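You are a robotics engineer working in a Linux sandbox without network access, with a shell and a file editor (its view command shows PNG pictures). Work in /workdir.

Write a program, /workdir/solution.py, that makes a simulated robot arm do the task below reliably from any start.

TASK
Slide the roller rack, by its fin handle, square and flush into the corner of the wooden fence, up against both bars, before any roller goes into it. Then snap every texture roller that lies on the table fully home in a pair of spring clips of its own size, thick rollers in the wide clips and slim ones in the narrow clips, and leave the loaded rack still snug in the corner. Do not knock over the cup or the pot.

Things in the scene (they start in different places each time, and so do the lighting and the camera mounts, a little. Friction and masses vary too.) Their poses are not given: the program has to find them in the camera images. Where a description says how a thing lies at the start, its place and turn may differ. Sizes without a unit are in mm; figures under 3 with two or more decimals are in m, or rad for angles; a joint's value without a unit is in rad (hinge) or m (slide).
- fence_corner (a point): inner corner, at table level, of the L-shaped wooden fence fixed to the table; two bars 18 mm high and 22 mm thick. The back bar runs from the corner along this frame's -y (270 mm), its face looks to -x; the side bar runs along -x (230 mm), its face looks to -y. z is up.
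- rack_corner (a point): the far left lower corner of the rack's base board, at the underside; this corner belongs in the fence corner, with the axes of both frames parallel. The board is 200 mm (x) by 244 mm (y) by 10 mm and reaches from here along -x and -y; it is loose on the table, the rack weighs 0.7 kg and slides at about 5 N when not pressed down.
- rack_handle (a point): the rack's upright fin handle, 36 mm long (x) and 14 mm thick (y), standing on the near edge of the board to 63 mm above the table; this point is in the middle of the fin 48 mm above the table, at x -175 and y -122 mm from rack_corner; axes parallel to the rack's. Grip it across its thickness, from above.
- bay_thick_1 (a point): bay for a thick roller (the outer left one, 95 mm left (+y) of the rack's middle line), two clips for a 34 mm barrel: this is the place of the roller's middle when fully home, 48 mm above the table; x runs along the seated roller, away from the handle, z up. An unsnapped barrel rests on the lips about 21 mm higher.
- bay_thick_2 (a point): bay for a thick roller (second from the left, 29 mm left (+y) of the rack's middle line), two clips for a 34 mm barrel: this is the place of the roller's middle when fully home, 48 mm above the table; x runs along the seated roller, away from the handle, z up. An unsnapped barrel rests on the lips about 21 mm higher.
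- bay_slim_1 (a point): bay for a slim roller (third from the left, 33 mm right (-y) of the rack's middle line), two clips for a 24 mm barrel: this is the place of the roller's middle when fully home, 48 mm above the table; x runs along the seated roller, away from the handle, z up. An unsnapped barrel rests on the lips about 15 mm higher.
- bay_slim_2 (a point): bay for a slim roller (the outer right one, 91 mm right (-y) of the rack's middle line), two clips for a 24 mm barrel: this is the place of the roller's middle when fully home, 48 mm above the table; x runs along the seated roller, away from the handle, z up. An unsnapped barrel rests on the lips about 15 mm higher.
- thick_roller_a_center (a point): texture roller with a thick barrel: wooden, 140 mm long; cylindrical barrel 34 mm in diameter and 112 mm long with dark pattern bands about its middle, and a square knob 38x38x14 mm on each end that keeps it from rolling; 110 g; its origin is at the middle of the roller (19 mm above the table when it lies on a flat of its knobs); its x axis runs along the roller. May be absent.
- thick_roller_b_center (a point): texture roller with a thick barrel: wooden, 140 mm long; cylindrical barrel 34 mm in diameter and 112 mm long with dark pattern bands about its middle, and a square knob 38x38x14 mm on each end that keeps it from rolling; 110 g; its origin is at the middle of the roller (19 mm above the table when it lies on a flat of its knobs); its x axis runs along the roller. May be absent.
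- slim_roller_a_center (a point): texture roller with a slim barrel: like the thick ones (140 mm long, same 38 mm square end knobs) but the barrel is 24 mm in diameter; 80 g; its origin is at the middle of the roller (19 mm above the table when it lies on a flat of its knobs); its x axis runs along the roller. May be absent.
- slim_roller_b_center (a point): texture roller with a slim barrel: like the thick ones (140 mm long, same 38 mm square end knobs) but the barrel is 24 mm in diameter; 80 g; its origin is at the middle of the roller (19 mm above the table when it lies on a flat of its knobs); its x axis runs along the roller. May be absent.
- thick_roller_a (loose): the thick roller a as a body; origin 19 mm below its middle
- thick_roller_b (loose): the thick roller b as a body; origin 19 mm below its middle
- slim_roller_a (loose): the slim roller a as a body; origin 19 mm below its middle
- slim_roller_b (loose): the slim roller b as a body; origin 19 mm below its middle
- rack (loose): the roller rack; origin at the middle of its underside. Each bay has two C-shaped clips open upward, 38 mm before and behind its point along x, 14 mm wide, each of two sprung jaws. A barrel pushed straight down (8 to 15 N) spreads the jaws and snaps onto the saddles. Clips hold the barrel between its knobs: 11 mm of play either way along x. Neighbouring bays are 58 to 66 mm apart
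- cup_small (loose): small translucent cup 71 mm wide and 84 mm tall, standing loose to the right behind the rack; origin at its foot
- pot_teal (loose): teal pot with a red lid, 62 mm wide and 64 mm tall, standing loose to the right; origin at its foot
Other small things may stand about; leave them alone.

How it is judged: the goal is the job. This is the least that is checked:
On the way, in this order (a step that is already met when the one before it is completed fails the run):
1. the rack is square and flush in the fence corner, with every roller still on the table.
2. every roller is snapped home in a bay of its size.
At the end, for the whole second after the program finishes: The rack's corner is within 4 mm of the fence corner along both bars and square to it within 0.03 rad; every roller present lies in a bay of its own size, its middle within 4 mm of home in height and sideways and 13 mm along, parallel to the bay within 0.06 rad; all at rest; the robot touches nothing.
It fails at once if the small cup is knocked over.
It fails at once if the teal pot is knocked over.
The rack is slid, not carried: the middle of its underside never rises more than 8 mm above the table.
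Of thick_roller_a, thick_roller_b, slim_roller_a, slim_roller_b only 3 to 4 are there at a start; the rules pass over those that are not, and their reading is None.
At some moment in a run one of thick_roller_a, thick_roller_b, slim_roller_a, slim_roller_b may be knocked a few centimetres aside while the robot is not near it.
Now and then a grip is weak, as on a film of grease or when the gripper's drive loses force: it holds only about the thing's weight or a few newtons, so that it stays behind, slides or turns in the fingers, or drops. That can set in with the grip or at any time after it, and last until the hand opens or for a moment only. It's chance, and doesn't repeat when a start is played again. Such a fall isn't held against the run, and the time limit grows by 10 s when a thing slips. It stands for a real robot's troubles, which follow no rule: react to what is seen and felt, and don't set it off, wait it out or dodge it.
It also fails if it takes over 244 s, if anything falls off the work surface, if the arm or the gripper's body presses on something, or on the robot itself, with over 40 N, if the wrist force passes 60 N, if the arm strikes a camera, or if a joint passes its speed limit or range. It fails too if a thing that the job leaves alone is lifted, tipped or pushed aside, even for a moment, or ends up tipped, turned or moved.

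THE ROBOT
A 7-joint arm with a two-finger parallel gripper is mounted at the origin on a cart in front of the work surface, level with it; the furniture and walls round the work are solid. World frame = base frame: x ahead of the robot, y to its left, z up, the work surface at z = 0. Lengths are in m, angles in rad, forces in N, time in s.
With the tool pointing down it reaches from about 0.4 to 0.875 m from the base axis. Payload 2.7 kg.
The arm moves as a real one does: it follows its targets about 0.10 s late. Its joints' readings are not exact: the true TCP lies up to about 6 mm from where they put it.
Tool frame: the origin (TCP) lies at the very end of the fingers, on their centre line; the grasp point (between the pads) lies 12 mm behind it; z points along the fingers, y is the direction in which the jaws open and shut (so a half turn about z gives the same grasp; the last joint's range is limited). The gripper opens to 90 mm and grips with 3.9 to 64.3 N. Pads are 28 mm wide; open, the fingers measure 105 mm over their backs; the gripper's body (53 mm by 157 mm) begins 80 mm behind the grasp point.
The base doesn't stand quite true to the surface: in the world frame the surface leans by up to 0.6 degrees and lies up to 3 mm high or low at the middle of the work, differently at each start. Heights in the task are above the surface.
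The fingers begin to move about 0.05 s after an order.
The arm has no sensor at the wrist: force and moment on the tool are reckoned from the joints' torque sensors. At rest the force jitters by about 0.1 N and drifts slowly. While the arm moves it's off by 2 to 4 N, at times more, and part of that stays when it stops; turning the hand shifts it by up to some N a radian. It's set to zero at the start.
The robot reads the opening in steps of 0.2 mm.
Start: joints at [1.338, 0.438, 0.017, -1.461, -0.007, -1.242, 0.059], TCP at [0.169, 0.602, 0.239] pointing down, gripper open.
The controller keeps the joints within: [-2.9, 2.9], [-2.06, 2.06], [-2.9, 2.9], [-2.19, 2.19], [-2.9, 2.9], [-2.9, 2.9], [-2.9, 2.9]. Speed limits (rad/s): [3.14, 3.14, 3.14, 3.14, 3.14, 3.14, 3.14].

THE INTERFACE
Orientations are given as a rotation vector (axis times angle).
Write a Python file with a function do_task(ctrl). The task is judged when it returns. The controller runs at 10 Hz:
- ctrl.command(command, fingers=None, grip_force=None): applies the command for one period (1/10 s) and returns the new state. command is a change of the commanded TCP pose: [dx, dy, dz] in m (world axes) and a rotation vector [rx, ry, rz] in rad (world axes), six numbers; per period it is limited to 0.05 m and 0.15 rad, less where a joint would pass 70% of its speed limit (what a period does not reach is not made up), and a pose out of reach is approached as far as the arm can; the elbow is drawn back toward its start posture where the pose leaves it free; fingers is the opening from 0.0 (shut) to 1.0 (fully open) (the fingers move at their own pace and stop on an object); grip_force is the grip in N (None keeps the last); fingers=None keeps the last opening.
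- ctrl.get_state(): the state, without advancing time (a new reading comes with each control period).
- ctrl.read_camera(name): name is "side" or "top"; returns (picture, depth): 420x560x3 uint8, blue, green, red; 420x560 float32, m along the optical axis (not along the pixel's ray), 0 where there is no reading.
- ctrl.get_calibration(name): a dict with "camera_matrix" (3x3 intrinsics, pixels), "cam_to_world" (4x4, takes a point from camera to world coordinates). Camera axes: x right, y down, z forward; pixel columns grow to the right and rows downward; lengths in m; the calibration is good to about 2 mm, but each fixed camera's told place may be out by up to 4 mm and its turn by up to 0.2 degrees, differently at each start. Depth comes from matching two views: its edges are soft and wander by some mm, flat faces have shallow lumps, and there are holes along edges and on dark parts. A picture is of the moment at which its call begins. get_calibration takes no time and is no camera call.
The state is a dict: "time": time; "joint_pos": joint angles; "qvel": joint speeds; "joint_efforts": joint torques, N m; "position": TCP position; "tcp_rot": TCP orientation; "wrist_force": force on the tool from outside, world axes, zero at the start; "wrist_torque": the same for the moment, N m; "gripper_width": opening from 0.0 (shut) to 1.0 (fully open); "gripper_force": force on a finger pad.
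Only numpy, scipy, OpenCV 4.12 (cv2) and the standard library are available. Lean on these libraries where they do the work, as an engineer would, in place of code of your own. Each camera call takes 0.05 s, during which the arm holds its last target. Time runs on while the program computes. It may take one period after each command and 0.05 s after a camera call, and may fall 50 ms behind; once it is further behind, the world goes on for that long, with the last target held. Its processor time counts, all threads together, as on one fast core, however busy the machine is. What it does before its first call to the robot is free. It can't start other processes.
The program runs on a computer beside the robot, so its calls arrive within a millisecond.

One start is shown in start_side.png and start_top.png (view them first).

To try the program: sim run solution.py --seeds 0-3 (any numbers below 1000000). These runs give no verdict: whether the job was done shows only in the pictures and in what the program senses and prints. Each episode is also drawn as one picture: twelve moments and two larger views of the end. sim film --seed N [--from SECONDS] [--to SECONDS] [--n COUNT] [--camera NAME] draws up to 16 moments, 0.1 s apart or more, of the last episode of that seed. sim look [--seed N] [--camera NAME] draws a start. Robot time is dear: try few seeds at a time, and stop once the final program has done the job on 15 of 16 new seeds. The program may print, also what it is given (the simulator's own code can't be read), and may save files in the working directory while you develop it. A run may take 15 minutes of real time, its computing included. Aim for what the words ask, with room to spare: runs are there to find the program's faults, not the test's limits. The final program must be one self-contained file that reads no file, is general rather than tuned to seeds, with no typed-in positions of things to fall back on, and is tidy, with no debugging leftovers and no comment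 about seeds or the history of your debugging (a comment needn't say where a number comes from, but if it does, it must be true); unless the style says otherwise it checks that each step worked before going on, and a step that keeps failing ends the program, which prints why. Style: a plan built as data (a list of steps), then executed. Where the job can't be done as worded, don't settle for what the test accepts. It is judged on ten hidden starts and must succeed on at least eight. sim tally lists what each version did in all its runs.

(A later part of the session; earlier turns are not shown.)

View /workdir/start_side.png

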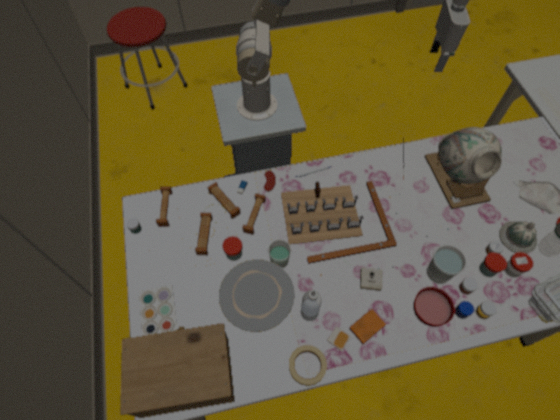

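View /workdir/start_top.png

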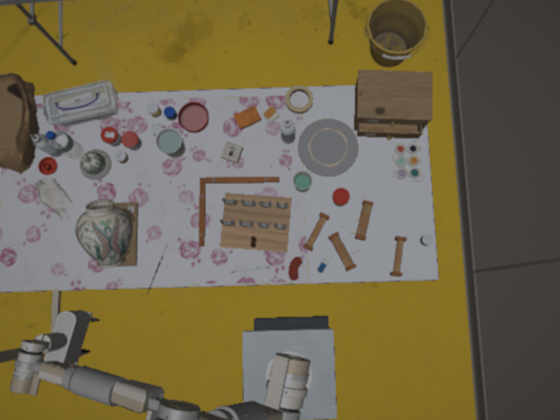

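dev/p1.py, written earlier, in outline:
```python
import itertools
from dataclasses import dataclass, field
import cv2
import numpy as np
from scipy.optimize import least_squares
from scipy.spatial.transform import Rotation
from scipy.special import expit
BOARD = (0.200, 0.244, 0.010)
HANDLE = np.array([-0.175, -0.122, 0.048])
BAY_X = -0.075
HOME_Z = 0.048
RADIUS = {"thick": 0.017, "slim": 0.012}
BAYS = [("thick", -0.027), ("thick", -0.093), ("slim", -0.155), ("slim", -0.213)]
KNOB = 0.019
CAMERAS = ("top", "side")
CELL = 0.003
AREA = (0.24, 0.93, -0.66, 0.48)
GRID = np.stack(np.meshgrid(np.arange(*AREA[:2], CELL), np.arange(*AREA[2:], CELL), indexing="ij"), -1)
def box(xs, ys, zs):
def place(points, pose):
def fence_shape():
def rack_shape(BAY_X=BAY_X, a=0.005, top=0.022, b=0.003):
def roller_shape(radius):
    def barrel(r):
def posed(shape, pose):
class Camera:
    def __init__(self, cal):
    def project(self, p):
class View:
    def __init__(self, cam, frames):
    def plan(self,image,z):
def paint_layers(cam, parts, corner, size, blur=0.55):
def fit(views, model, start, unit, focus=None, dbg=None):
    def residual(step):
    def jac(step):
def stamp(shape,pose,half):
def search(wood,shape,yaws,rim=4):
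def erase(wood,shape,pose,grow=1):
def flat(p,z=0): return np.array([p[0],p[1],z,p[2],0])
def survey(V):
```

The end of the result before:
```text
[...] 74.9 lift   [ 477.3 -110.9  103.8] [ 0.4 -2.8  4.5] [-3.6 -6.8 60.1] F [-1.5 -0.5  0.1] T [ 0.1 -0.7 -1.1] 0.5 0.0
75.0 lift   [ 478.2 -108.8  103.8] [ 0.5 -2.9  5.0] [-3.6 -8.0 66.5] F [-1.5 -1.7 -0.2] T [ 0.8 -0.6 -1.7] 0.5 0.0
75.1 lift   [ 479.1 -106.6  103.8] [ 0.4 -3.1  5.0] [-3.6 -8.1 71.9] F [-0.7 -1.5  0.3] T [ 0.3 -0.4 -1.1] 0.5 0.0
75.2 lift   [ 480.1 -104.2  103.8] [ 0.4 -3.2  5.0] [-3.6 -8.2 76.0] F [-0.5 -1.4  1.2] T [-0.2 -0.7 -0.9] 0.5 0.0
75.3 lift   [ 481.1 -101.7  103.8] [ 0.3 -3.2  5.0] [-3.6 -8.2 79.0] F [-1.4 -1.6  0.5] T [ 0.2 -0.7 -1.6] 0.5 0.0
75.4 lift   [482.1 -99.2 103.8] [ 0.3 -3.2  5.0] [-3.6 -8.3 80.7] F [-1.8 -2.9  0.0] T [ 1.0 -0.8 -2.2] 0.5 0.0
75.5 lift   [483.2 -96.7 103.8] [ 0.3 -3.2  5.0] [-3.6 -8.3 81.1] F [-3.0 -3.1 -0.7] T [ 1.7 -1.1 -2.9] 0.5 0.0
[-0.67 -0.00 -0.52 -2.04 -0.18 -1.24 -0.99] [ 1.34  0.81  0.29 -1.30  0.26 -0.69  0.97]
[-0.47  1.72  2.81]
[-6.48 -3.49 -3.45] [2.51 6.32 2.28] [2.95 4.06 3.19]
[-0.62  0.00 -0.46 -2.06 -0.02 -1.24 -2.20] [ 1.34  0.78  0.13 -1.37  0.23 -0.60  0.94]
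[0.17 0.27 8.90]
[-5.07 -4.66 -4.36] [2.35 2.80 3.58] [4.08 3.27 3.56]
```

```bash
cd /workdir; cat > dev/t3.py <<'E'
import sys,time,pickle;sys.path.insert(0,'dev')
import p1
from p1 import *
np.set_printoptions(precision=4,suppress=True,linewidth=200)
def shape(bx,out,thick,foot,waist,tip,flare):
    outline = ((-BOARD[0], 0), (-BOARD[1], 0))
    parts = [("board side", box(*outline, (0, BOARD[2]))), ("board top", box(*outline, (BOARD[2],)))]
    for (size, y), dx in itertools.product(BAYS, (-0.038, 0.038)):
        r, xs = RADIUS[size], (bx + dx - 0.007, bx + dx + 0.007)
        parts.append(("clip", box(xs, (y - r, y + r), (BOARD[2], HOME_Z - r))))
        parts.append(("saddle", box(xs, (y - r, y + r), (HOME_Z - r,))))
        for side in (-1, 1):
            parts.append(("clip", box(xs, (y + side * (r+out-thick), y + side * (r + out)), (foot, HOME_Z + waist))))
            parts.append(("lip", np.vstack([box(xs,(y+side*(r-.003),y+side*(r+out)),(HOME_Z+waist,)),box(xs,(y+side*(r+flare-.003),y+side*(r+flare)),(HOME_Z+r+tip,))])))
    parts.append(("handle", box(HANDLE[0] + np.array([-0.018, 0.018]), HANDLE[1] + np.array([-0.007, 0.007]), (BOARD[2], 0.063))))
    return parts
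from multiprocessing import Pool
def go(a):
    k,bl=a;BLUR[0]=bl
    d=pickle.load(open(f'data/cap{k}.pkl','rb'))
    V=[View(Camera(d[n+'_cal']),d[n][:4]) for n in CAMERAS]
    f,r=survey(V)
    q,e=fit(V,lambda p:posed(shape(*p[3:]),flat(p)),[*r[[0,1,3]],-.075,.004,.004,.015,.008,.008,.007],(.001,.001,.005)+(.001,)*7)
    return k,bl,q[3:],round(e,4)
with Pool(4) as P:
    for x in P.map(go,[(k,b) for b in(.7,.9) for k in(0,2,3,5,6,7)]): print(*x)
for K in(1,2):
    a=pickle.load(open(f'data/s{K}_start.pkl','rb'))[0];b=pickle.load(open(f'data/s{K}_done2.pkl','rb'))[0]
    for n in CAMERAS: print(np.median(a[n][0][0].astype(float)/np.maximum(b[n][0][0],1),(0,1)))
E
export OMP_NUM_THREADS=1 OPENBLAS_NUM_THREADS=1; python3 dev/t3.py
```

```text
0 0.7 [-0.0752  0.0038  0.0018  0.021   0.0115  0.0047  0.0086] 0.0201
2 0.7 [-0.0758  0.0038  0.0016  0.0214  0.0106  0.0036  0.0084] 0.0202
3 0.7 [-0.0752  0.0045  0.0032  0.0206  0.0115  0.0054  0.0083] 0.0176
5 0.7 [-0.0749  0.0042  0.0032  0.0219  0.0133  0.0084  0.0084] 0.018
6 0.7 [-0.0766  0.0045  0.0041  0.0197  0.011   0.0015  0.0087] 0.022
7 0.7 [-0.0754  0.0041  0.0027  0.0208  0.0113  0.0043  0.0085] 0.0221
0 0.9 [-0.0753  0.0037  0.0016  0.0213  0.0116  0.0051  0.0084] 0.02
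2 0.9 [-0.0758  0.0037  0.0013  0.0213  0.0108  0.0036  0.0083] 0.02
3 0.9 [-0.0754  0.0044  0.0031  0.0212  0.0114  0.0057  0.0081] 0.0175
5 0.9 [-0.0749  0.0043  0.003   0.0223  0.0134  0.0086  0.0083] 0.0178
6 0.9 [-0.0769  0.0044  0.004   0.0201  0.011   0.0013  0.0086] 0.0219
7 0.9 [-0.0755  0.0041  0.0025  0.0213  0.011   0.0049  0.0083] 0.022
[1. 1. 1.]
[1. 1. 1.]
[1.     0.9937 0.9936]
[1. 1. 1.]
```

Create /workdir/solution.py:
```python
"""Slide the roller rack into the fence corner, then snap every roller into it.

The job is a list of steps (build_plan). Each step has a check and an action; the
executor acts and looks again until the check holds or the tries are used up.

Things are found by a template search on a plan view of the table and then located by
fitting a painted solid model to both camera pictures. Every contact is ended by touch.

A pose is (x, y, z, yaw, pitch), z being the height above the table. Units: m, rad, N, s.
"""
import itertools
from dataclasses import dataclass
from functools import partial
from typing import Callable

import cv2
import numpy as np
from scipy.optimize import least_squares
from scipy.spatial import cKDTree
from scipy.spatial.transform import Rotation

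cv2.setNumThreads(1)

# The rack, in the frame of its corner, and the rollers.
BOARD = (0.200, 0.244, 0.010)
HANDLE = np.array([-0.175, -0.122, 0.048])
BAY_X, HOME_Z = -0.075, 0.048
BAYS = (("thick", -0.027), ("thick", -0.093), ("slim", -0.155), ("slim", -0.213))
RADIUS = {"thick": 0.017, "slim": 0.012}
KNOB = 0.019                    # half the side of an end knob
HALF_LENGTH = 0.070

# The robot.
PERIOD = 0.1
STROKE = 0.090
PAD_DEPTH = 0.012               # from the fingertips back to the grasp point
PAD_HALF_WIDTH = 0.014
FINGER_THICKNESS = 0.0075
BODY_HALF = (0.0265, 0.0785)
BODY_START = 0.092              # from the fingertips back to the gripper's body
PARK = ((0.30, 0.33, 0.26), 0.5)    # TCP position and yaw, out of both cameras' way
HOVER_Z = 0.17                  # fingertips, when travelling empty
CARRY_Z = 0.12                  # axis of a roller being carried
TOUCH_SPEED = 0.018
HANDLE_GRIP, ROLLER_GRIP = 40.0, 30.0
TOUCH_FORCE, SEAT_FORCE, BUMP_FORCE = 6.0, 22.0, 15.0
LAST_START = 225.0              # no action is begun later than this

# Plan view of the part of the table in front of the robot.
CELL = 0.003
GRID = np.stack(np.meshgrid(np.arange(0.27, 0.87, CELL), np.arange(-0.63, 0.45, CELL),
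                            indexing="ij"), -1)


class Trouble(Exception):
    """An action cannot go on; the message says why."""


class Slip(Trouble):
    """The grip has gone weak or is empty."""


# ---------------------------------------------------------------------------- geometry

def wrap(angle, period=2 * np.pi):
    return (angle + period / 2) % period - period / 2


def flat(x, y, yaw, z=0.0):
    return np.array([x, y, z, yaw, 0.0])


def axes(pose):
    c, s, cp, sp = np.cos(pose[3]), np.sin(pose[3]), np.cos(pose[4]), np.sin(pose[4])
    return np.array([[c * cp, -s, c * sp], [s * cp, c, s * sp], [-sp, 0.0, cp]])


def to_world(points, pose):
    return np.asarray(points) @ axes(pose).T + pose[:3]


def to_local(points, pose):
    return (np.asarray(points) - pose[:3]) @ axes(pose)


def box(xs, ys, zs):
    return np.array(list(itertools.product(xs, ys, zs)), float)


def span(middle, half):
    return middle - half, middle + half


# A shape is a list of (paint, corners of a convex solid), drawn in order.

def posed(shape, pose):
    return [(paint, to_world(points, pose)) for paint, points in shape]


def fence_shape():
    bars = (((0, 0.022), (-0.270, 0.022)), ((-0.230, 0.022), (0, 0.022)))
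    return ([("bar side", box(*bar, (0, 0.018))) for bar in bars]
            + [("bar top", box(*bar, (0.018,))) for bar in bars])


def board_shape():
    outline = ((-BOARD[0], 0), (-BOARD[1], 0))
    return [("board side", box(*outline, (0, BOARD[2]))), ("board top", box(*outline, BOARD[2:]))]


def fittings_shape():
    """The clips and the handle."""
    parts = []
    for (size, y), dx in itertools.product(BAYS, (-0.038, 0.038)):
        r, xs, waist = RADIUS[size], span(BAY_X + dx, 0.007), HOME_Z + 0.011
        parts.append(("clip", box(xs, span(y, r), (BOARD[2], HOME_Z - r))))
        parts.append(("saddle", box(xs, span(y, r), (HOME_Z - r,))))
        for side in (-1, 1):
            parts.append(("clip", box(xs, span(y + side * (r + 0.0025), 0.0015), (0.021, waist))))
            parts.append(("lip", np.vstack([
                box(xs, span(y + side * r, 0.0035), (waist,)),
                box(xs, span(y + side * (r + 0.007), 0.0015), (HOME_Z + r + 0.005,))])))
    fin = box(span(HANDLE[0], 0.018), span(HANDLE[1], 0.007), (BOARD[2], 0.063))
    return parts + [("handle", fin)]


def roller_shape(radius):
    turn = np.linspace(0, 2 * np.pi, 16, endpoint=False)
    ring = np.c_[np.zeros_like(turn), np.cos(turn), np.sin(turn)] * radius
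    barrel = np.vstack([ring - (0.056, 0, 0), ring + (0.056, 0, 0)])
    ends, across = (span(-0.063, 0.007), span(0.063, 0.007)), span(0, KNOB)
    return ([("knob side", box(end, across, across)) for end in ends]
            + [("barrel", barrel)]
            + [("knob top", box(end, across, (KNOB,))) for end in ends])


def hand_shape(opening):
    half_x, half_y = BODY_HALF
    fingers = box(span(0, PAD_HALF_WIDTH), span(0, opening / 2 + FINGER_THICKNESS), (0, BODY_START))
    return [("hand", fingers), ("hand", box(span(0, half_x), span(0, half_y), (BODY_START, 0.2)))]


FENCE, FITTINGS = fence_shape(), fittings_shape()
RACK = board_shape() + FITTINGS


def sample_points(parts):
    """Points that fill the solids' outlines, at the height of their tops."""
    cells = [np.c_[GRID[footprint([part]) > 0], ] for part in parts]
    return np.vstack([np.c_[xy, np.full(len(xy), part[1][:, 2].max())]
                      for xy, part in zip(cells, parts)])


@dataclass
class Roller:
    size: str
    pose: np.ndarray

    @property
    def parts(self):
        return posed(roller_shape(RADIUS[self.size]), self.pose)

    @property
    def on_table(self):
        return self.pose[2] < KNOB + 0.008


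# -------------------------------------------------------------------------- perception

def grow(mask, cells):
    return cv2.dilate(mask.astype(np.uint8), np.ones((2 * cells + 1,) * 2, np.uint8)) > 0


def fill(polygons, size):
    mask = np.zeros(size, np.uint8)
    for corners in polygons:
        cv2.fillConvexPoly(mask, cv2.convexHull(np.round(corners * 16).astype(np.int32)), 1, shift=4)
    return mask > 0


def footprint(parts):
    return fill([(points[:, :2] - GRID[0, 0])[:, ::-1] / CELL for _, points in parts], GRID.shape[:2])


class Camera:
    """A fixed camera, and what it has learnt of the table."""

    def __init__(self, ctrl, name):
        self.ctrl, self.name = ctrl, name
        calibration = ctrl.get_calibration(name)
        self.matrix = np.array(calibration["camera_matrix"])
        to_world_frame = np.array(calibration["cam_to_world"])
        self.turn, self.origin = to_world_frame[:3, :3], to_world_frame[:3, 3]
        picture, depth = self.read(4)
        v, u = np.indices(depth.shape)
        self.rays = np.dstack([u, v, np.ones_like(u)]) @ (self.turn @ np.linalg.inv(self.matrix)).T
        self.table_z, self.white = self.learn_table(picture, depth)
        self.bare_tone = self.bare_height = self.rack_zone = None

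    def read(self, frames):
        """The mean of some frames; the depth is NaN where most of them have none."""
        pictures, depths = zip(*(self.ctrl.read_camera(self.name) for _ in range(frames)))
        count = np.count_nonzero(depths, axis=0)
        depth = np.where(2 * count > frames, np.sum(depths, 0) / np.maximum(count, 1), np.nan)
        return np.mean(pictures, 0, dtype=np.float32), depth

    def learn_table(self, picture, depth):
        """The z at which each pixel's depth puts the bare table, and the table's colour."""
        points = self.origin + self.rays * depth[..., None]
        near = (((points[..., :2] > GRID[0, 0]) & (points[..., :2] < GRID[-1, -1])).all(-1)
                & (abs(points[..., 2]) < 0.05))
        basis = np.dstack([self.on_level(0.0)[..., :2], np.ones_like(depth)])
        terms, z = basis[near], points[near][:, 2]
        plane = np.array([0, 0, np.median(z)])
        for tolerance in (0.015, 0.010, 0.007, 0.006):
            table = abs(terms @ plane - z) < tolerance
            plane = np.linalg.lstsq(terms[table], z[table], rcond=None)[0]
        return basis @ plane, np.median(picture[near][table], 0)

    def on_level(self, z):
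        """Where each pixel's ray meets the height z."""
        return self.origin + self.rays * ((z - self.origin[2]) / self.rays[..., 2])[..., None]

    def project(self, points):
        pixels = (points - self.origin) @ self.turn @ self.matrix.T
        return pixels[..., :2] / pixels[..., 2:]

    def silhouette(self, parts, margin):
        return grow(fill([self.project(points) for _, points in parts], self.rays.shape[:2]), margin)

    def plan_view(self, image, z):
        pixels = self.project(np.dstack([GRID, np.full(GRID.shape[:2], z)])).astype(np.float32)
        return cv2.remap(image.astype(np.float32), pixels, None, cv2.INTER_LINEAR)


class View:
    """What one camera sees now."""

    def __init__(self, camera, frames=4):
        self.camera = camera
        picture, depth = camera.read(frames)
        self.height = np.nan_to_num(camera.origin[2] + camera.rays[..., 2] * depth - camera.table_z)
        blue, green, red = cv2.split(picture / camera.white)
        # Yellowness, darkness and pinkness; the first two are blind to the cloth's pink print.
        self.tone = np.dstack([0.45 * red + 0.55 * green - blue,
                               0.4 - 0.6 * red + 0.2 * green,
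                               0.5 * (1 - green)])
        self.floor = grow((self.height < -0.05) | ((blue < 0.3 * green) & (green > 0.4)), 2)
        self.usable = ~(self.floor | grow(self.height > CARRY_Z + 0.045, 3))
        self.wood = np.clip(self.tone[..., 0] / 0.2, 0, 1) * (self.usable & ~grow(red > 2.3 * green, 1))

    def hide(self, parts):
        self.usable &= ~self.camera.silhouette(parts, 3)

    def keep_as_bare(self, fixtures):
        """Remember the empty rack, and the table with the rollers painted out."""
        camera = self.camera
        camera.rack_zone = camera.silhouette(fixtures, 2)
        loose = grow((self.wood > 0.4) & ~camera.rack_zone, 3) & ~camera.rack_zone
        levels = np.clip(self.tone * 200 + 64, 0, 255).round().astype(np.uint8)
        painted = (cv2.inpaint(levels, loose.astype(np.uint8), 2, cv2.INPAINT_NS) - 64.0) / 200
        camera.bare_tone = np.where(loose[..., None], painted, self.tone)
        camera.bare_height = self.height

    def loose_wood(self):
        """Wood that is neither rack nor fence: beside them, or standing above them."""
        risen = np.clip((self.height - self.camera.bare_height - 0.006) / 0.012, 0, 1)
        return self.wood * np.where(self.camera.rack_zone, risen, 1)


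def search(plan, shape, yaws, rim):
    """The score and pose with which the shape's footprint best stands out in a plan view."""
    corners = np.vstack([points for _, points in shape])
    middle = (corners.min(0) + corners.max(0)) / 2
    half = int(np.linalg.norm((corners - middle)[:, :2], axis=1).max() / CELL) + rim + 1
    found = []
    for yaw in yaws:
        shift = -to_world(middle, flat(0, 0, yaw))[:2]
        inside = fill([points[:, 1::-1] / CELL + half for _, points in posed(shape, flat(*shift, yaw))],
                      (2 * half + 1,) * 2)
        around = grow(inside, rim) & ~inside
        kernel = (inside / inside.sum() - around / around.sum()).astype(np.float32)
        score = cv2.filter2D(plan, -1, kernel, borderType=cv2.BORDER_CONSTANT)
        best = np.unravel_index(score.argmax(), score.shape)
        found.append((score[best], flat(*(GRID[best] + shift), yaw)))
    return max(found, key=lambda item: item[0])


def render(camera, parts, corner, size):
    """The share of each pixel of a window that each paint covers, blurred like the picture."""
    layers = {paint: np.zeros(size[::-1], np.float32) for paint, _ in parts}
    for paint, points in parts:
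        hull = cv2.convexHull((camera.project(points) - corner).astype(np.float32))[:, 0]
        low = np.maximum(hull.min(0) - 2, 0).astype(int)
        high = np.minimum(hull.max(0) + 3, size).astype(int)
        if len(hull) < 3 or (high <= low).any():
            continue
        edge = np.roll(hull, -1, 0) - hull
        edge /= np.linalg.norm(edge, axis=1, keepdims=True) + 1e-9
        u = np.arange(low[0], high[0], dtype=np.float32) - hull[:, 0, None, None]
        v = np.arange(low[1], high[1], dtype=np.float32)[:, None] - hull[:, 1, None, None]
        depth_inside = (edge[:, 0, None, None] * v - edge[:, 1, None, None] * u).min(0)
        cover, window = np.clip(depth_inside + 0.5, 0, 1), np.s_[low[1]:high[1], low[0]:high[0]]
        for layer in layers.values():
            layer[window] *= 1 - cover
        layers[paint][window] += cover
    return np.dstack([cv2.GaussianBlur(layer, (7, 7), 0.85) for layer in layers.values()])


def fit(views, model, starts, unit, on_bare=False):
    """The parameters with which model(parameters) looks most like the pictures.

    The paints' colours are free. The backdrop is the remembered bare scene or else plain.
    Also returns the share of the pictures' contrast with the backdrop that is explained.
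    """
    starts, windows = np.array(starts, float), []
    for view in views:
        region = view.camera.silhouette([part for start in starts for part in model(start)], 4)
        region &= view.usable
        if region.sum() > 50:
            x, y, width, height = cv2.boundingRect(region.astype(np.uint8))
            seen = view.tone[region] if on_bare else view.tone[region][:, :2]
            behind = view.camera.bare_tone[region] if on_bare else np.zeros_like(seen)
            windows.append((view.camera, (x, y), (width, height),
                            region[y:y + height, x:x + width], seen, behind))
    if not windows:
        return starts[0], 0.0

    def misfit(parameters):
        parts, errors = model(parameters), []
        for camera, corner, size, region, seen, behind in windows:
            cover = render(camera, parts, corner, size)[region].astype(float)
            rest = 1 - cover.sum(1, keepdims=True)
            terms, wanted = np.hstack([cover, rest]), seen - rest * behind
            colours = np.linalg.solve(terms.T @ terms + 1e-3 * np.eye(terms.shape[1]), terms.T @ wanted)
            errors.append((terms @ colours - wanted).ravel())
        return np.concatenate(errors)

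    start = min(starts, key=lambda parameters: np.abs(misfit(parameters)).sum())

    def residual(steps):
        return misfit(start + steps * unit)

    def jacobian(steps):
        here = residual(steps)
        return np.stack([(residual(steps + nudge) - here) / 0.3 for nudge in 0.3 * np.eye(len(steps))], 1)

    result = least_squares(residual, np.zeros(len(start)), jacobian, loss="soft_l1", f_scale=0.03,
                           max_nfev=20, xtol=1e-2, ftol=3e-4)
    contrast = sum(np.square(seen - behind).sum() for *_, seen, behind in windows)
    return start + result.x * unit, 1 - np.square(result.fun).sum() / contrast


def fit_flat(views, model, guess):
    """Locate a thing that stands flat on the table; model(pose) gives its parts."""
    found, _ = fit(views, lambda p: model(flat(*p)), [guess[[0, 1, 3]]], (0.001, 0.001, 0.005))
    return flat(*found)


def plan_wood(views):
    return np.mean([view.camera.plan_view(view.wood * (view.height < 0.1), 0.014) for view in views], 0)


def find_fence(views):
    """Locate the fence, and shift the cameras' calibrations so that they agree about it."""
    wood, yaws = plan_wood(views), np.arange(-0.9, 0.9, 0.03)
    _, rack = search(wood, board_shape(), yaws[::2], 4)
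    wood[grow(footprint(posed(board_shape(), rack)), 1)] = 0
    score, guess = search(wood, FENCE, yaws, 4)
    if score < 0.4:
        raise Trouble("the fence is not to be seen")
    opinions = [fit_flat([view], partial(posed, FENCE), guess) for view in views]
    fence, inside = np.mean(opinions, 0), (-0.06, -0.08, 0)
    for view, opinion in zip(views, opinions):
        view.camera.origin += to_world(inside, fence) - to_world(inside, opinion)
    return fence


def find_rack(views, fence):
    bars, wood = posed(FENCE, fence), plan_wood(views)
    wood[footprint(bars)] = 0
    score, guess = search(wood, board_shape(), fence[3] + np.arange(-0.72, 0.73, 0.04), 4)
    if score < 0.4:
        raise Trouble("the rack is not to be seen")
    return fit_flat(views, lambda pose: posed(board_shape(), pose) + bars + posed(FITTINGS, pose), guess)


def find_rollers(views, levels):
    """The rollers whose axes lie near one of the given heights."""
    woods, rollers = [view.loose_wood() for view in views], []
    template, yaws = roller_shape(np.mean(list(RADIUS.values()))), np.linspace(0, np.pi, 24, endpoint=False)
    for _ in range(len(BAYS) + 1):
        plans = [np.mean([view.camera.plan_view(wood, z) for view, wood in zip(views, woods)], 0)
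                 for z in levels]
        score, guess = search(np.max(plans, 0), template, yaws, 3)
        if score < 0.35:
            break
        inside = footprint(posed(template, guess))
        guess[2] = levels[np.argmax([plan[inside].mean() for plan in plans])]
        starts = [(*guess[:2], guess[2] + dz, guess[3], pitch, 0.0135)
                  for dz, pitch in ((0, 0), (-0.008, 0), (0.008, 0), (0, -0.25), (0, 0.25))]
        found, explained = fit(views, lambda p: posed(roller_shape(p[5]), p[:5]), starts,
                               (0.001, 0.001, 0.001, 0.015, 0.015, 0.001), on_bare=True)
        print("   cand", round(score, 2), guess, found, round(explained, 2))
        roller = Roller("thick" if found[5] > 0.013 else "slim", found[:5])
        plausible = explained > 0.5 and 0.007 < found[5] < 0.020 and found[2] > 0.008
        if plausible:
            rollers.append(roller)
        for view, wood in zip(views, woods):
            wood[view.camera.silhouette(roller.parts if plausible else posed(template, guess), 2)] = 0
    return rollers


def find_clutter(views, known):
    """Points on everything that is neither bare table nor one of the known parts."""
    clouds = []
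    for view in views:
        odd = (view.height > 0.02) | (np.abs(view.tone[..., :2]).max(-1) > 0.12)
        odd &= view.usable & ~view.camera.silhouette(known, 3)
        odd = cv2.morphologyEx(odd.astype(np.uint8), cv2.MORPH_OPEN, np.ones((3, 3))) > 0
        clouds.append(view.camera.on_level(np.maximum(view.height, 0.01))[odd])
    points = np.vstack(clouds)
    return points[((points[:, :2] > GRID[0, 0]) & (points[:, :2] < GRID[-1, -1])).all(1)]


# ------------------------------------------------------------------------------ motion

def pointing_down(yaw):
    return Rotation.from_euler("xz", (np.pi, yaw))


class Arm:
    """Moves the tool, always pointing down, and keeps track of the commanded pose."""

    def __init__(self, ctrl):
        self.ctrl = ctrl
        self.state = ctrl.get_state()
        self.grip = None            # the force of a grip that is being watched
        self.adopt_pose()

    @property
    def position(self):
        return np.array(self.state["position"])

    @property
    def force(self):
        return np.array(self.state["wrist_force"])

    @property
    def opening(self):
        return self.state["gripper_width"] * STROKE

    def adopt_pose(self):
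        self.target, self.rotation = self.position, Rotation.from_rotvec(self.state["tcp_rot"])
        self.yaw = self.rotation.as_euler("xyz")[2]

    def step(self, target=None, yaw=None, opening=None, grip=None):
        target = self.target if target is None else np.array(target, float)
        self.yaw = self.yaw if yaw is None else yaw
        rotation = pointing_down(self.yaw)
        change = np.r_[target - self.target, (rotation * self.rotation.inv()).as_rotvec()]
        self.state = self.ctrl.command(change, fingers=None if opening is None else opening / STROKE,
                                       grip_force=grip)
        self.target, self.rotation = target, rotation
        if self.grip and (self.state["gripper_force"] < 0.4 * self.grip or self.opening < 0.008):
            self.grip = None
            raise Slip("the grip gave way")

    def wait(self, periods):
        for _ in range(periods):
            self.step()

    def move(self, goal, yaw=None, speed=0.25, arc=False):
        """Move through free space, straight or on an arc about the base; stop on a bump."""
        start, goal, start_yaw, rest = self.target, np.array(goal, float), self.yaw, self.force
        turn = 0.0 if yaw is None else yaw - start_yaw
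        periods = int(1.5 * max(np.linalg.norm(goal - start) / speed, abs(turn) / 0.9) / PERIOD) + 2
        reaches, bearings = zip(*((np.hypot(*p[:2]), np.arctan2(p[1], p[0])) for p in (start, goal)))
        for share in (1 - np.cos(np.linspace(0, np.pi, periods + 1)[1:])) / 2:
            point = start + share * (goal - start)
            if arc:
                reach, bearing = np.interp(share, (0, 1), reaches), np.interp(share, (0, 1), bearings)
                point[:2] = reach * np.cos(bearing), reach * np.sin(bearing)
            self.step(point, start_yaw + share * turn)
            if np.linalg.norm(self.force - rest) > BUMP_FORCE:
                self.step(self.position + (0, 0, 0.005))
                raise Trouble("the hand bumped into something")

    def settle(self):
        """Wait for the arm to arrive, and make up any part of a command that it dropped."""
        goal, yaw = self.target, self.yaw
        for _ in range(3):
            for _ in range(5):
                self.wait(2)
                twist = (Rotation.from_rotvec(self.state["tcp_rot"]) * self.rotation.inv()).magnitude()
                if np.linalg.norm(self.position - goal) < 0.002 and twist < 0.01:
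                    return
            self.adopt_pose()
            self.move(goal, yaw)
        raise Trouble("the arm cannot reach its goal")

    def feel(self, z, force, speed=TOUCH_SPEED):
        """Move up or down to z; True if that was stopped by the given resistance."""
        rest, direction = self.force[2], np.sign(z - self.target[2])
        while (gap := abs(z - self.target[2])) > 1e-6:
            self.step(self.target + (0, 0, direction * min(gap, speed * PERIOD)))
            if direction * (rest - self.force[2]) > force:
                return True
        return False

    def ease(self, rise, opening=None):
        """Take the load off at once: on a rigid contact the vertical force keeps growing."""
        self.step((*self.target[:2], self.position[2] + rise), opening=opening)

    def close(self, grip, each_period=None):
        """Grip, and from then on watch the grip. Returns the width of what is held."""
        self.step(opening=0.0, grip=grip)
        for _ in range(12):
            before = self.opening
            (each_period or self.step)()
            if self.state["gripper_force"] > 1.0 and abs(self.opening - before) < 0.0005:
                break
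        self.grip = grip
        return self.opening

    def release(self):
        """Open a little and lift the hand straight off."""
        self.grip = None
        self.ease(0.001, min(self.opening + 0.016, STROKE))
        self.wait(3)
        self.move((*self.target[:2], max(self.target[2], HOVER_Z)))


class Slider:
    """Drags what the hand holds over the table, keeping a light downward force on it."""

    def __init__(self, arm):
        self.arm, self.level, self.rest = arm, arm.target[2], arm.force[2]

    def step(self, point=None, yaw=None):
        arm = self.arm
        give = np.clip(0.0002 * (arm.force[2] - self.rest - 5.0), -0.002, 0.003)
        z = (arm.target[2] + self.level + give) / 2
        arm.step((*(arm.target if point is None else point)[:2], z), yaw)

    def glide(self, goal, yaw):
        start, start_yaw = self.arm.target, self.arm.yaw
        periods = int(max(np.linalg.norm((goal - start)[:2]) / 0.03, abs(yaw - start_yaw) / 0.12) / PERIOD) + 1
        for share in np.linspace(0, 1, periods + 1)[1:]:
            self.step(start + share * (goal - start), start_yaw + share * (yaw - start_yaw))
            if np.linalg.norm((self.arm.target - self.arm.position)[:2]) > 0.018:
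                raise Trouble("the rack is stuck")

    def lean(self, lead, travel):
        """Keep the target `lead` ahead of the tool, which is a spring sideways, until it stalls."""
        arm, start, still = self.arm, self.arm.position, 0
        for _ in range(100):
            before = arm.position
            pull = (before + lead - arm.target)[:2]
            length = np.linalg.norm(pull)
            self.step(arm.target[:2] + pull * min(1, 0.002 / (length + 1e-9)))
            stalled = length < 0.001 and np.linalg.norm((arm.position - before)[:2]) < 0.0002
            still = still + 1 if stalled else 0
            if still == 2:
                return
            if np.linalg.norm((arm.position - start)[:2]) > travel:
                break
        raise Trouble("the hand moved on without feeling the fence")


# ----------------------------------------------------------------------------- the job

def distance_to_rectangle(points, half_x, half_y):
    return np.linalg.norm(np.maximum(np.abs(points[:, :2]) - (half_x, half_y), 0), axis=1)


class Job:
    """What is known of the scene, the checks on it and the actions that change it."""

    def __init__(self, ctrl):
        self.arm = Arm(ctrl)
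        self.cameras = [Camera(ctrl, name) for name in ("top", "side")]
        self.fence = find_fence([View(camera) for camera in self.cameras])
        self.offset = None          # robot's minus cameras' coordinates, felt at the side bar
        self.table_z = 0.0          # the table's height for the robot, as last felt
        self.rack_is_empty = True
        self.rollers = []
        self.look()
        self.start_places = [roller.pose for roller in self.rollers]

    def look(self):
        self.views = [View(camera) for camera in self.cameras]
        if self.rack_is_empty:
            self.rack = find_rack(self.views, self.fence)
            for view in self.views:
                view.keep_as_bare(self.fixtures)
        self.rollers = find_rollers(self.views, [0.022] if self.rack_is_empty else [0.022, 0.05, 0.075, 0.1])
        roller_parts = [part for roller in self.rollers for part in roller.parts]
        self.clutter = find_clutter(self.views, self.fixtures + roller_parts)
        if not self.rack_is_empty:
            views = [View(camera, 2) for camera in self.cameras]
            for view in views:
                view.hide(roller_parts)
            self.rack = find_rack(views, self.fence)

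    def withdraw(self):
        """Let go, park the arm and look at the scene afresh."""
        if self.arm.target[2] < HOVER_Z:
            self.arm.release()
        self.arm.move(*PARK, speed=0.4, arc=True)
        self.arm.wait(2)
        self.look()

    @property
    def fixtures(self):
        return posed(FENCE, self.fence) + posed(RACK, self.rack)

    def for_robot(self, point, z):
        """The TCP position over a point that the cameras gave, z above the table."""
        shift = np.zeros(3) if self.offset is None else self.offset
        return np.array([*(point[:2] + shift[:2]), z + self.table_z])

    def bay_pose(self, bay):
        return flat(*to_world((BAY_X, bay[1], 0), self.fence)[:2], self.fence[3], HOME_Z)

    def bay_of(self, roller):
        """The bay of its own size in or on whose clips a roller lies, if any."""
        for bay in BAYS:
            along, across, above = to_local(roller.pose[:3], self.bay_pose(bay))
            if (bay[0] == roller.size and abs(along) < 0.03 and abs(across) < 0.008 and above > -0.01
                    and abs(wrap(roller.pose[3] - self.fence[3], np.pi)) < 0.15):
                return bay
        return None

    def is_home(self, roller):
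        return (self.bay_of(roller) is not None and roller.pose[2] < HOME_Z + 0.005
                and abs(roller.pose[4]) < 0.08)

    # Checks: each returns what is wrong, or None.

    def rack_fault(self):
        gap_x, gap_y, _ = -to_local(self.rack[:3], self.fence)
        twist = wrap(self.rack[3] - self.fence[3])
        if max(gap_x, gap_y) > 0.002 or abs(twist) > 0.012:
            return (f"the rack is {gap_x * 1000:.1f} mm and {gap_y * 1000:.1f} mm off the bars "
                    f"and {twist:.3f} rad off square")
        return "the rack has not been felt against the bars" if self.offset is None else None

    def too_few_home(self, wanted):
        home = sum(map(self.is_home, self.rollers))
        return f"{home} of the {len(self.rollers)} rollers in sight are home" if home < wanted else None

    def load_fault(self):
        return self.too_few_home(max(len(self.rollers), len(self.start_places)))

    # Actions.

    def slide_rack(self):
        """Grip the handle, square the rack, and push it to the side bar and then the back bar."""
        arm, (forward, left, _) = self.arm, axes(self.fence).T
        # A loaded rack leaves room only at the near end of the handle.
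        handle = to_world(HANDLE - (0 if self.rack_is_empty else 0.009, 0, 0), self.rack)
        arm.step(opening=0.044 if self.rack_is_empty else 0.034)
        arm.move(self.for_robot(handle, HOVER_Z - 0.03), self.rack[3], arc=True)
        arm.move(self.for_robot(handle, 0.080))
        arm.settle()
        if arm.feel(self.table_z + HANDLE[2] - PAD_DEPTH - 0.002, TOUCH_FORCE):
            raise Trouble("the fingers landed on something at the handle")
        arm.wait(2)
        slider = Slider(arm)
        if abs(arm.close(HANDLE_GRIP, slider.step) - 0.014) > 0.003:
            raise Trouble("the fingers missed the handle")
        gap_x, gap_y, _ = HANDLE - to_local(to_world(HANDLE, self.rack), self.fence)
        slider.glide(arm.target + left * max(gap_y - 0.012, 0), self.fence[3])
        slider.lean(0.011 * left, 0.030)
        slider.lean(0.012 * forward + 0.004 * left, gap_x + 0.014)
        slider.lean(0.006 * forward + 0.009 * left, 0.008)
        slider.lean(0.002 * forward + 0.002 * left, 0.008)
        self.offset = left * (to_local(arm.position, self.fence)[1] - HANDLE[1])

    def seat_roller(self):
        """Bring one more roller home; one that lies loose on the rack comes first."""
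        loose = [roller for roller in self.rollers if not self.is_home(roller)]
        if not loose:
            raise Trouble("no loose roller is in sight")
        self.rack_is_empty = False
        grasps = [(roller, *self.choose_grasp(roller)) for roller in loose]
        roller, _, shift, margin = max(grasps, key=lambda grasp: (
            0 if grasp[0].on_table else grasp[0].pose[2], grasp[1] > 0.005, grasp[0].size == "thick", grasp[1]))
        size = self.grasp(roller, shift, margin)
        if bay := self.bay_of(roller):
            self.centre_in_bay(roller, bay)
        else:
            try:
                self.carry_to_bay(roller, size)
            except Slip:
                self.lower_slipping_roller()
                raise
        self.press_home()

    def choose_grasp(self, roller):
        """The room that the best grasp has, its shift along the barrel and the fingers' margin."""
        others = [part for other in self.rollers if other is not roller for part in other.parts]
        known = sample_points(others + posed(FENCE, self.fence) + posed(FITTINGS, self.rack))
        points = np.vstack([known, self.clutter])
        respect = np.r_[np.zeros(len(known)), np.full(len(self.clutter), 0.005)]
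        tip = 0.0 if roller.on_table else roller.pose[2] - PAD_DEPTH
        local = to_local(points, flat(*roller.pose[[0, 1, 3]], tip))
        choices = []
        for shift, margin in itertools.product(np.linspace(-0.03, 0.03, 11), (0.015, 0.011, 0.007)):
            around = local - (shift, 0, 0)
            fingers = distance_to_rectangle(around, PAD_HALF_WIDTH, RADIUS[roller.size] + margin + FINGER_THICKNESS)
            body = distance_to_rectangle(around, *BODY_HALF)
            gap = np.where(around[:, 2] > BODY_START, body, fingers) - respect
            room = min(margin, gap[around[:, 2] > -0.003].min(initial=1.0))
            choices.append((room - 0.2 * abs(shift) + 0.01 * margin, shift, margin))
        return max(choices)

    def hand_yaw(self, pose):
        """Of the two yaws that lie along a roller, the one that asks least of the wrist."""
        easy = (np.arctan2(pose[1], pose[0]) + self.fence[3]) / 2
        return easy + wrap(pose[3] - easy, np.pi)

    def hand_parts(self):
        tip = self.arm.position - self.for_robot(np.zeros(3), 0.0)
        return posed(hand_shape(self.arm.opening), flat(*tip[:2], self.arm.yaw, tip[2]))

    def grasp(self, roller, shift, margin):
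        """Close the fingers on the barrel; returns the size that they feel."""
        arm, point = self.arm, to_world((shift, 0, 0), roller.pose)
        arm.step(opening=2 * (RADIUS[roller.size] + margin))
        arm.move(self.for_robot(point, HOVER_Z), self.hand_yaw(roller.pose), speed=0.4, arc=True)
        self.confirm_unmoved(roller)
        arm.move(self.for_robot(point, point[2] + KNOB + 0.014))
        arm.settle()
        if roller.on_table:
            touched = arm.feel(self.table_z - 0.016, TOUCH_FORCE)
            level = arm.position[2]
            arm.ease(0.003)
            if not touched or level > self.table_z + 0.014:
                raise Trouble("the fingers did not come down on the table")
            self.table_z = level
        elif arm.feel(self.table_z + point[2] - PAD_DEPTH - 0.003, TOUCH_FORCE):
            arm.ease(0.002)
            if arm.position[2] > self.table_z + point[2] - 0.003:
                raise Trouble("the fingers landed on something beside the roller")
        arm.wait(2)
        self.axis_above_tip = (KNOB if roller.on_table else point[2]) + self.table_z - arm.target[2]
        width = arm.close(ROLLER_GRIP)
        size = min(RADIUS, key=lambda name: abs(2 * RADIUS[name] - width))
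        if abs(2 * RADIUS[size] - width) > 0.0025:
            raise Trouble(f"the fingers closed to {width * 1000:.0f} mm, which is no barrel")
        return size

    def confirm_unmoved(self, roller):
        """From above the roller, check that it and its surroundings look as they did."""
        changed = 0
        for before in self.views:
            view = View(before.camera, 2)
            view.hide(self.hand_parts())
            region = view.camera.silhouette(roller.parts, 3) & view.usable
            changed += np.count_nonzero(np.abs(view.tone - before.tone)[region][:, 0] > 0.12)
        print("   changed", changed)
        if changed > 40:
            raise Trouble("the roller has moved")

    def carry_to_bay(self, roller, size):
        """Lift the roller and hold it over the middle of a free bay of its size."""
        arm = self.arm
        taken = [self.bay_of(other) for other in self.rollers if other is not roller]
        free = [bay for bay in BAYS if bay[0] == size and bay not in taken]
        if not free:
            raise Trouble(f"no {size} bay is free")
        home, height = self.bay_pose(free[0]), CARRY_Z - self.axis_above_tip
        if not roller.on_table and arm.feel(arm.target[2] + 0.025, TOUCH_FORCE):
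            raise Trouble("the roller is caught in the rack")
        arm.move((*arm.target[:2], max(arm.target[2], self.table_z + height)), speed=0.15)
        self.carry(roller.pose, home, self.fence[3], roller)
        arm.settle()
        along, pitch = self.inspect_hold(home, size)
        if abs(along) > 0.013 or abs(pitch) > 0.12:
            self.set_down(home, roller)
            raise Trouble("the roller sat badly in the fingers and was put down")
        arm.move(self.for_robot(to_world((-along, 0, 0), home), height - 0.02))
        arm.settle()

    def carry(self, start, goal, yaw, held):
        """Carry by the way on which a roller, should it drop, falls clearest of other things."""
        others = [part for other in self.rollers if other is not held and other.on_table for part in other.parts]
        tall = self.clutter[:, 2] > 0.035
        hazards = [(self.clutter[tall], 0.08, 30.0), (self.clutter[~tall], 0.05, 8.0),
                   (sample_points(others + posed(FENCE, self.fence)), 0.03, 2.0)]
        vias = GRID[::7, ::7].reshape(-1, 2)
        lengths = np.stack([np.linalg.norm(vias - end[:2], axis=1) for end in (start, goal)], 1)
        fit_for_use = ((lengths.sum(1) < np.linalg.norm((goal - start)[:2]) + 0.15)
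                       & (vias[:, 0] > min(start[0], goal[0], 0.45)))
        vias, lengths = vias[fit_for_use], lengths[fit_for_use]
        share = np.linspace(0, 1, 10)[:, None]
        middles = np.stack([start[:2] + share * (vias[:, None] - start[:2]),
                            vias[:, None] + share * (goal[:2] - vias[:, None])], 1)
        yaws = np.stack([self.arm.yaw + share * (yaw - self.arm.yaw), np.full_like(share, yaw)])
        reach = np.linspace(-HALF_LENGTH, HALF_LENGTH, 5)[:, None] * np.stack([np.cos(yaws), np.sin(yaws)], -1)
        swept = middles[..., None, :] + reach
        risk = np.ones(middles.shape[:-1])
        for points, radius, weight in hazards:
            distance = cKDTree(points[:, :2]).query(swept, distance_upper_bound=radius + KNOB)[0]
            risk += weight * np.clip(1 - (distance.min(-1) - KNOB) / radius, 0, 1) ** 2
        via = vias[np.argmin((risk.mean(-1) * (lengths + 0.02)).sum(1))]
        for point in (via, goal):
            self.arm.move(self.for_robot(point, CARRY_Z - self.axis_above_tip), yaw)

    def inspect_hold(self, home, size):
        """How far along the bay the held roller's middle is, and its pitch."""
        views = [View(camera, 2) for camera in self.cameras]
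        for view in views:
            view.hide(self.hand_parts())
            for other in filter(self.is_home, self.rollers):
                view.usable &= ~view.camera.silhouette(other.parts, 1) | (view.height > CARRY_Z - 0.03)

        def model(p):
            return posed(roller_shape(RADIUS[size]), np.r_[to_world(p[:3], home), home[3], p[3]])

        starts = [(along, 0, CARRY_Z - HOME_Z, pitch)
                  for along in np.linspace(-0.02, 0.02, 7) for pitch in (-0.2, 0, 0.2)]
        found, explained = fit(views, model, starts, (0.001, 0.001, 0.001, 0.015), on_bare=True)
        print("   hold", found, round(explained, 2))
        return found[0], found[3]

    def set_down(self, start, held):
        """Lay the held roller on the roomiest of the places where rollers lay at first."""
        others = [part for other in self.rollers if other is not held for part in other.parts]
        points = np.vstack([sample_points(others + self.fixtures), self.clutter])
        place = max(self.start_places, key=lambda pose: distance_to_rectangle(
            to_local(points, pose), HALF_LENGTH + 0.02, KNOB + 0.01).min())
        self.carry(start, place, self.hand_yaw(place), held)
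        self.arm.feel(self.table_z, 2 * TOUCH_FORCE, speed=0.025)

    def lower_slipping_roller(self):
        """Bring a roller in a failing grip straight down, to keep its fall short."""
        arm = self.arm
        while arm.opening > 0.02 and arm.target[2] > self.table_z + 0.005:
            if arm.feel(arm.target[2] - 0.005, 3.0, speed=0.025):
                break

    def centre_in_bay(self, roller, bay):
        """Shift a gripped roller along the clips on which it lies, until its knobs clear them."""
        home = self.bay_pose(bay)
        along = to_local(roller.pose[:3], home)[0]
        if abs(along) > 0.006:
            Slider(self.arm).glide(self.arm.target - along * axes(home)[:, 0], self.arm.yaw)
            self.arm.wait(3)

    def press_home(self):
        """Push down through the snap until the barrel is felt on the saddles."""
        floor = self.table_z + HOME_Z - self.axis_above_tip - 0.014
        self.arm.feel(self.arm.target[2] - 0.001, SEAT_FORCE)
        if not self.arm.feel(floor, SEAT_FORCE):
            raise Trouble("the saddles were not felt")


# ---------------------------------------------------------------------------- the plan

@dataclass
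class Step:
    name: str
    fault: Callable     # returns what is still wrong, or None
    action: Callable
    tries: int


def build_plan(job):
    count = len(job.start_places)
    snug = Step("keep the rack snug in the corner", job.rack_fault, job.slide_rack, 3)
    plan = [Step("slide the rack into the corner", job.rack_fault, job.slide_rack, 4)]
    for number in range(1, count + 1):
        plan += [Step(f"seat roller {number} of {count}", partial(job.too_few_home, number), job.seat_roller, 5),
                 snug]
    return plan + [Step("leave no roller loose", job.load_fault, job.seat_roller, 3), snug]


def run_step(job, step):
    for attempt in itertools.count():
        fault = step.fault()
        if fault is None:
            return
        if attempt == step.tries:
            raise Trouble(f"'{step.name}' failed {attempt} times: {fault}")
        if job.arm.state["time"] > LAST_START:
            raise Trouble(f"no time is left for '{step.name}': {fault}")
        print(f"{job.arm.state['time']:5.1f} s  {step.name}: {fault}")
        try:
            step.action()
        except Trouble as trouble:
            print(f"{job.arm.state['time']:5.1f} s    {trouble}")
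        job.withdraw()


def do_task(ctrl):
    try:
        job = Job(ctrl)
        for step in build_plan(job):
            run_step(job, step)
    except Trouble as trouble:
        print(f"Stopped: {trouble}")
    else:
        print(f"Done: the rack is in the corner and {len(job.rollers)} rollers are home.")
```

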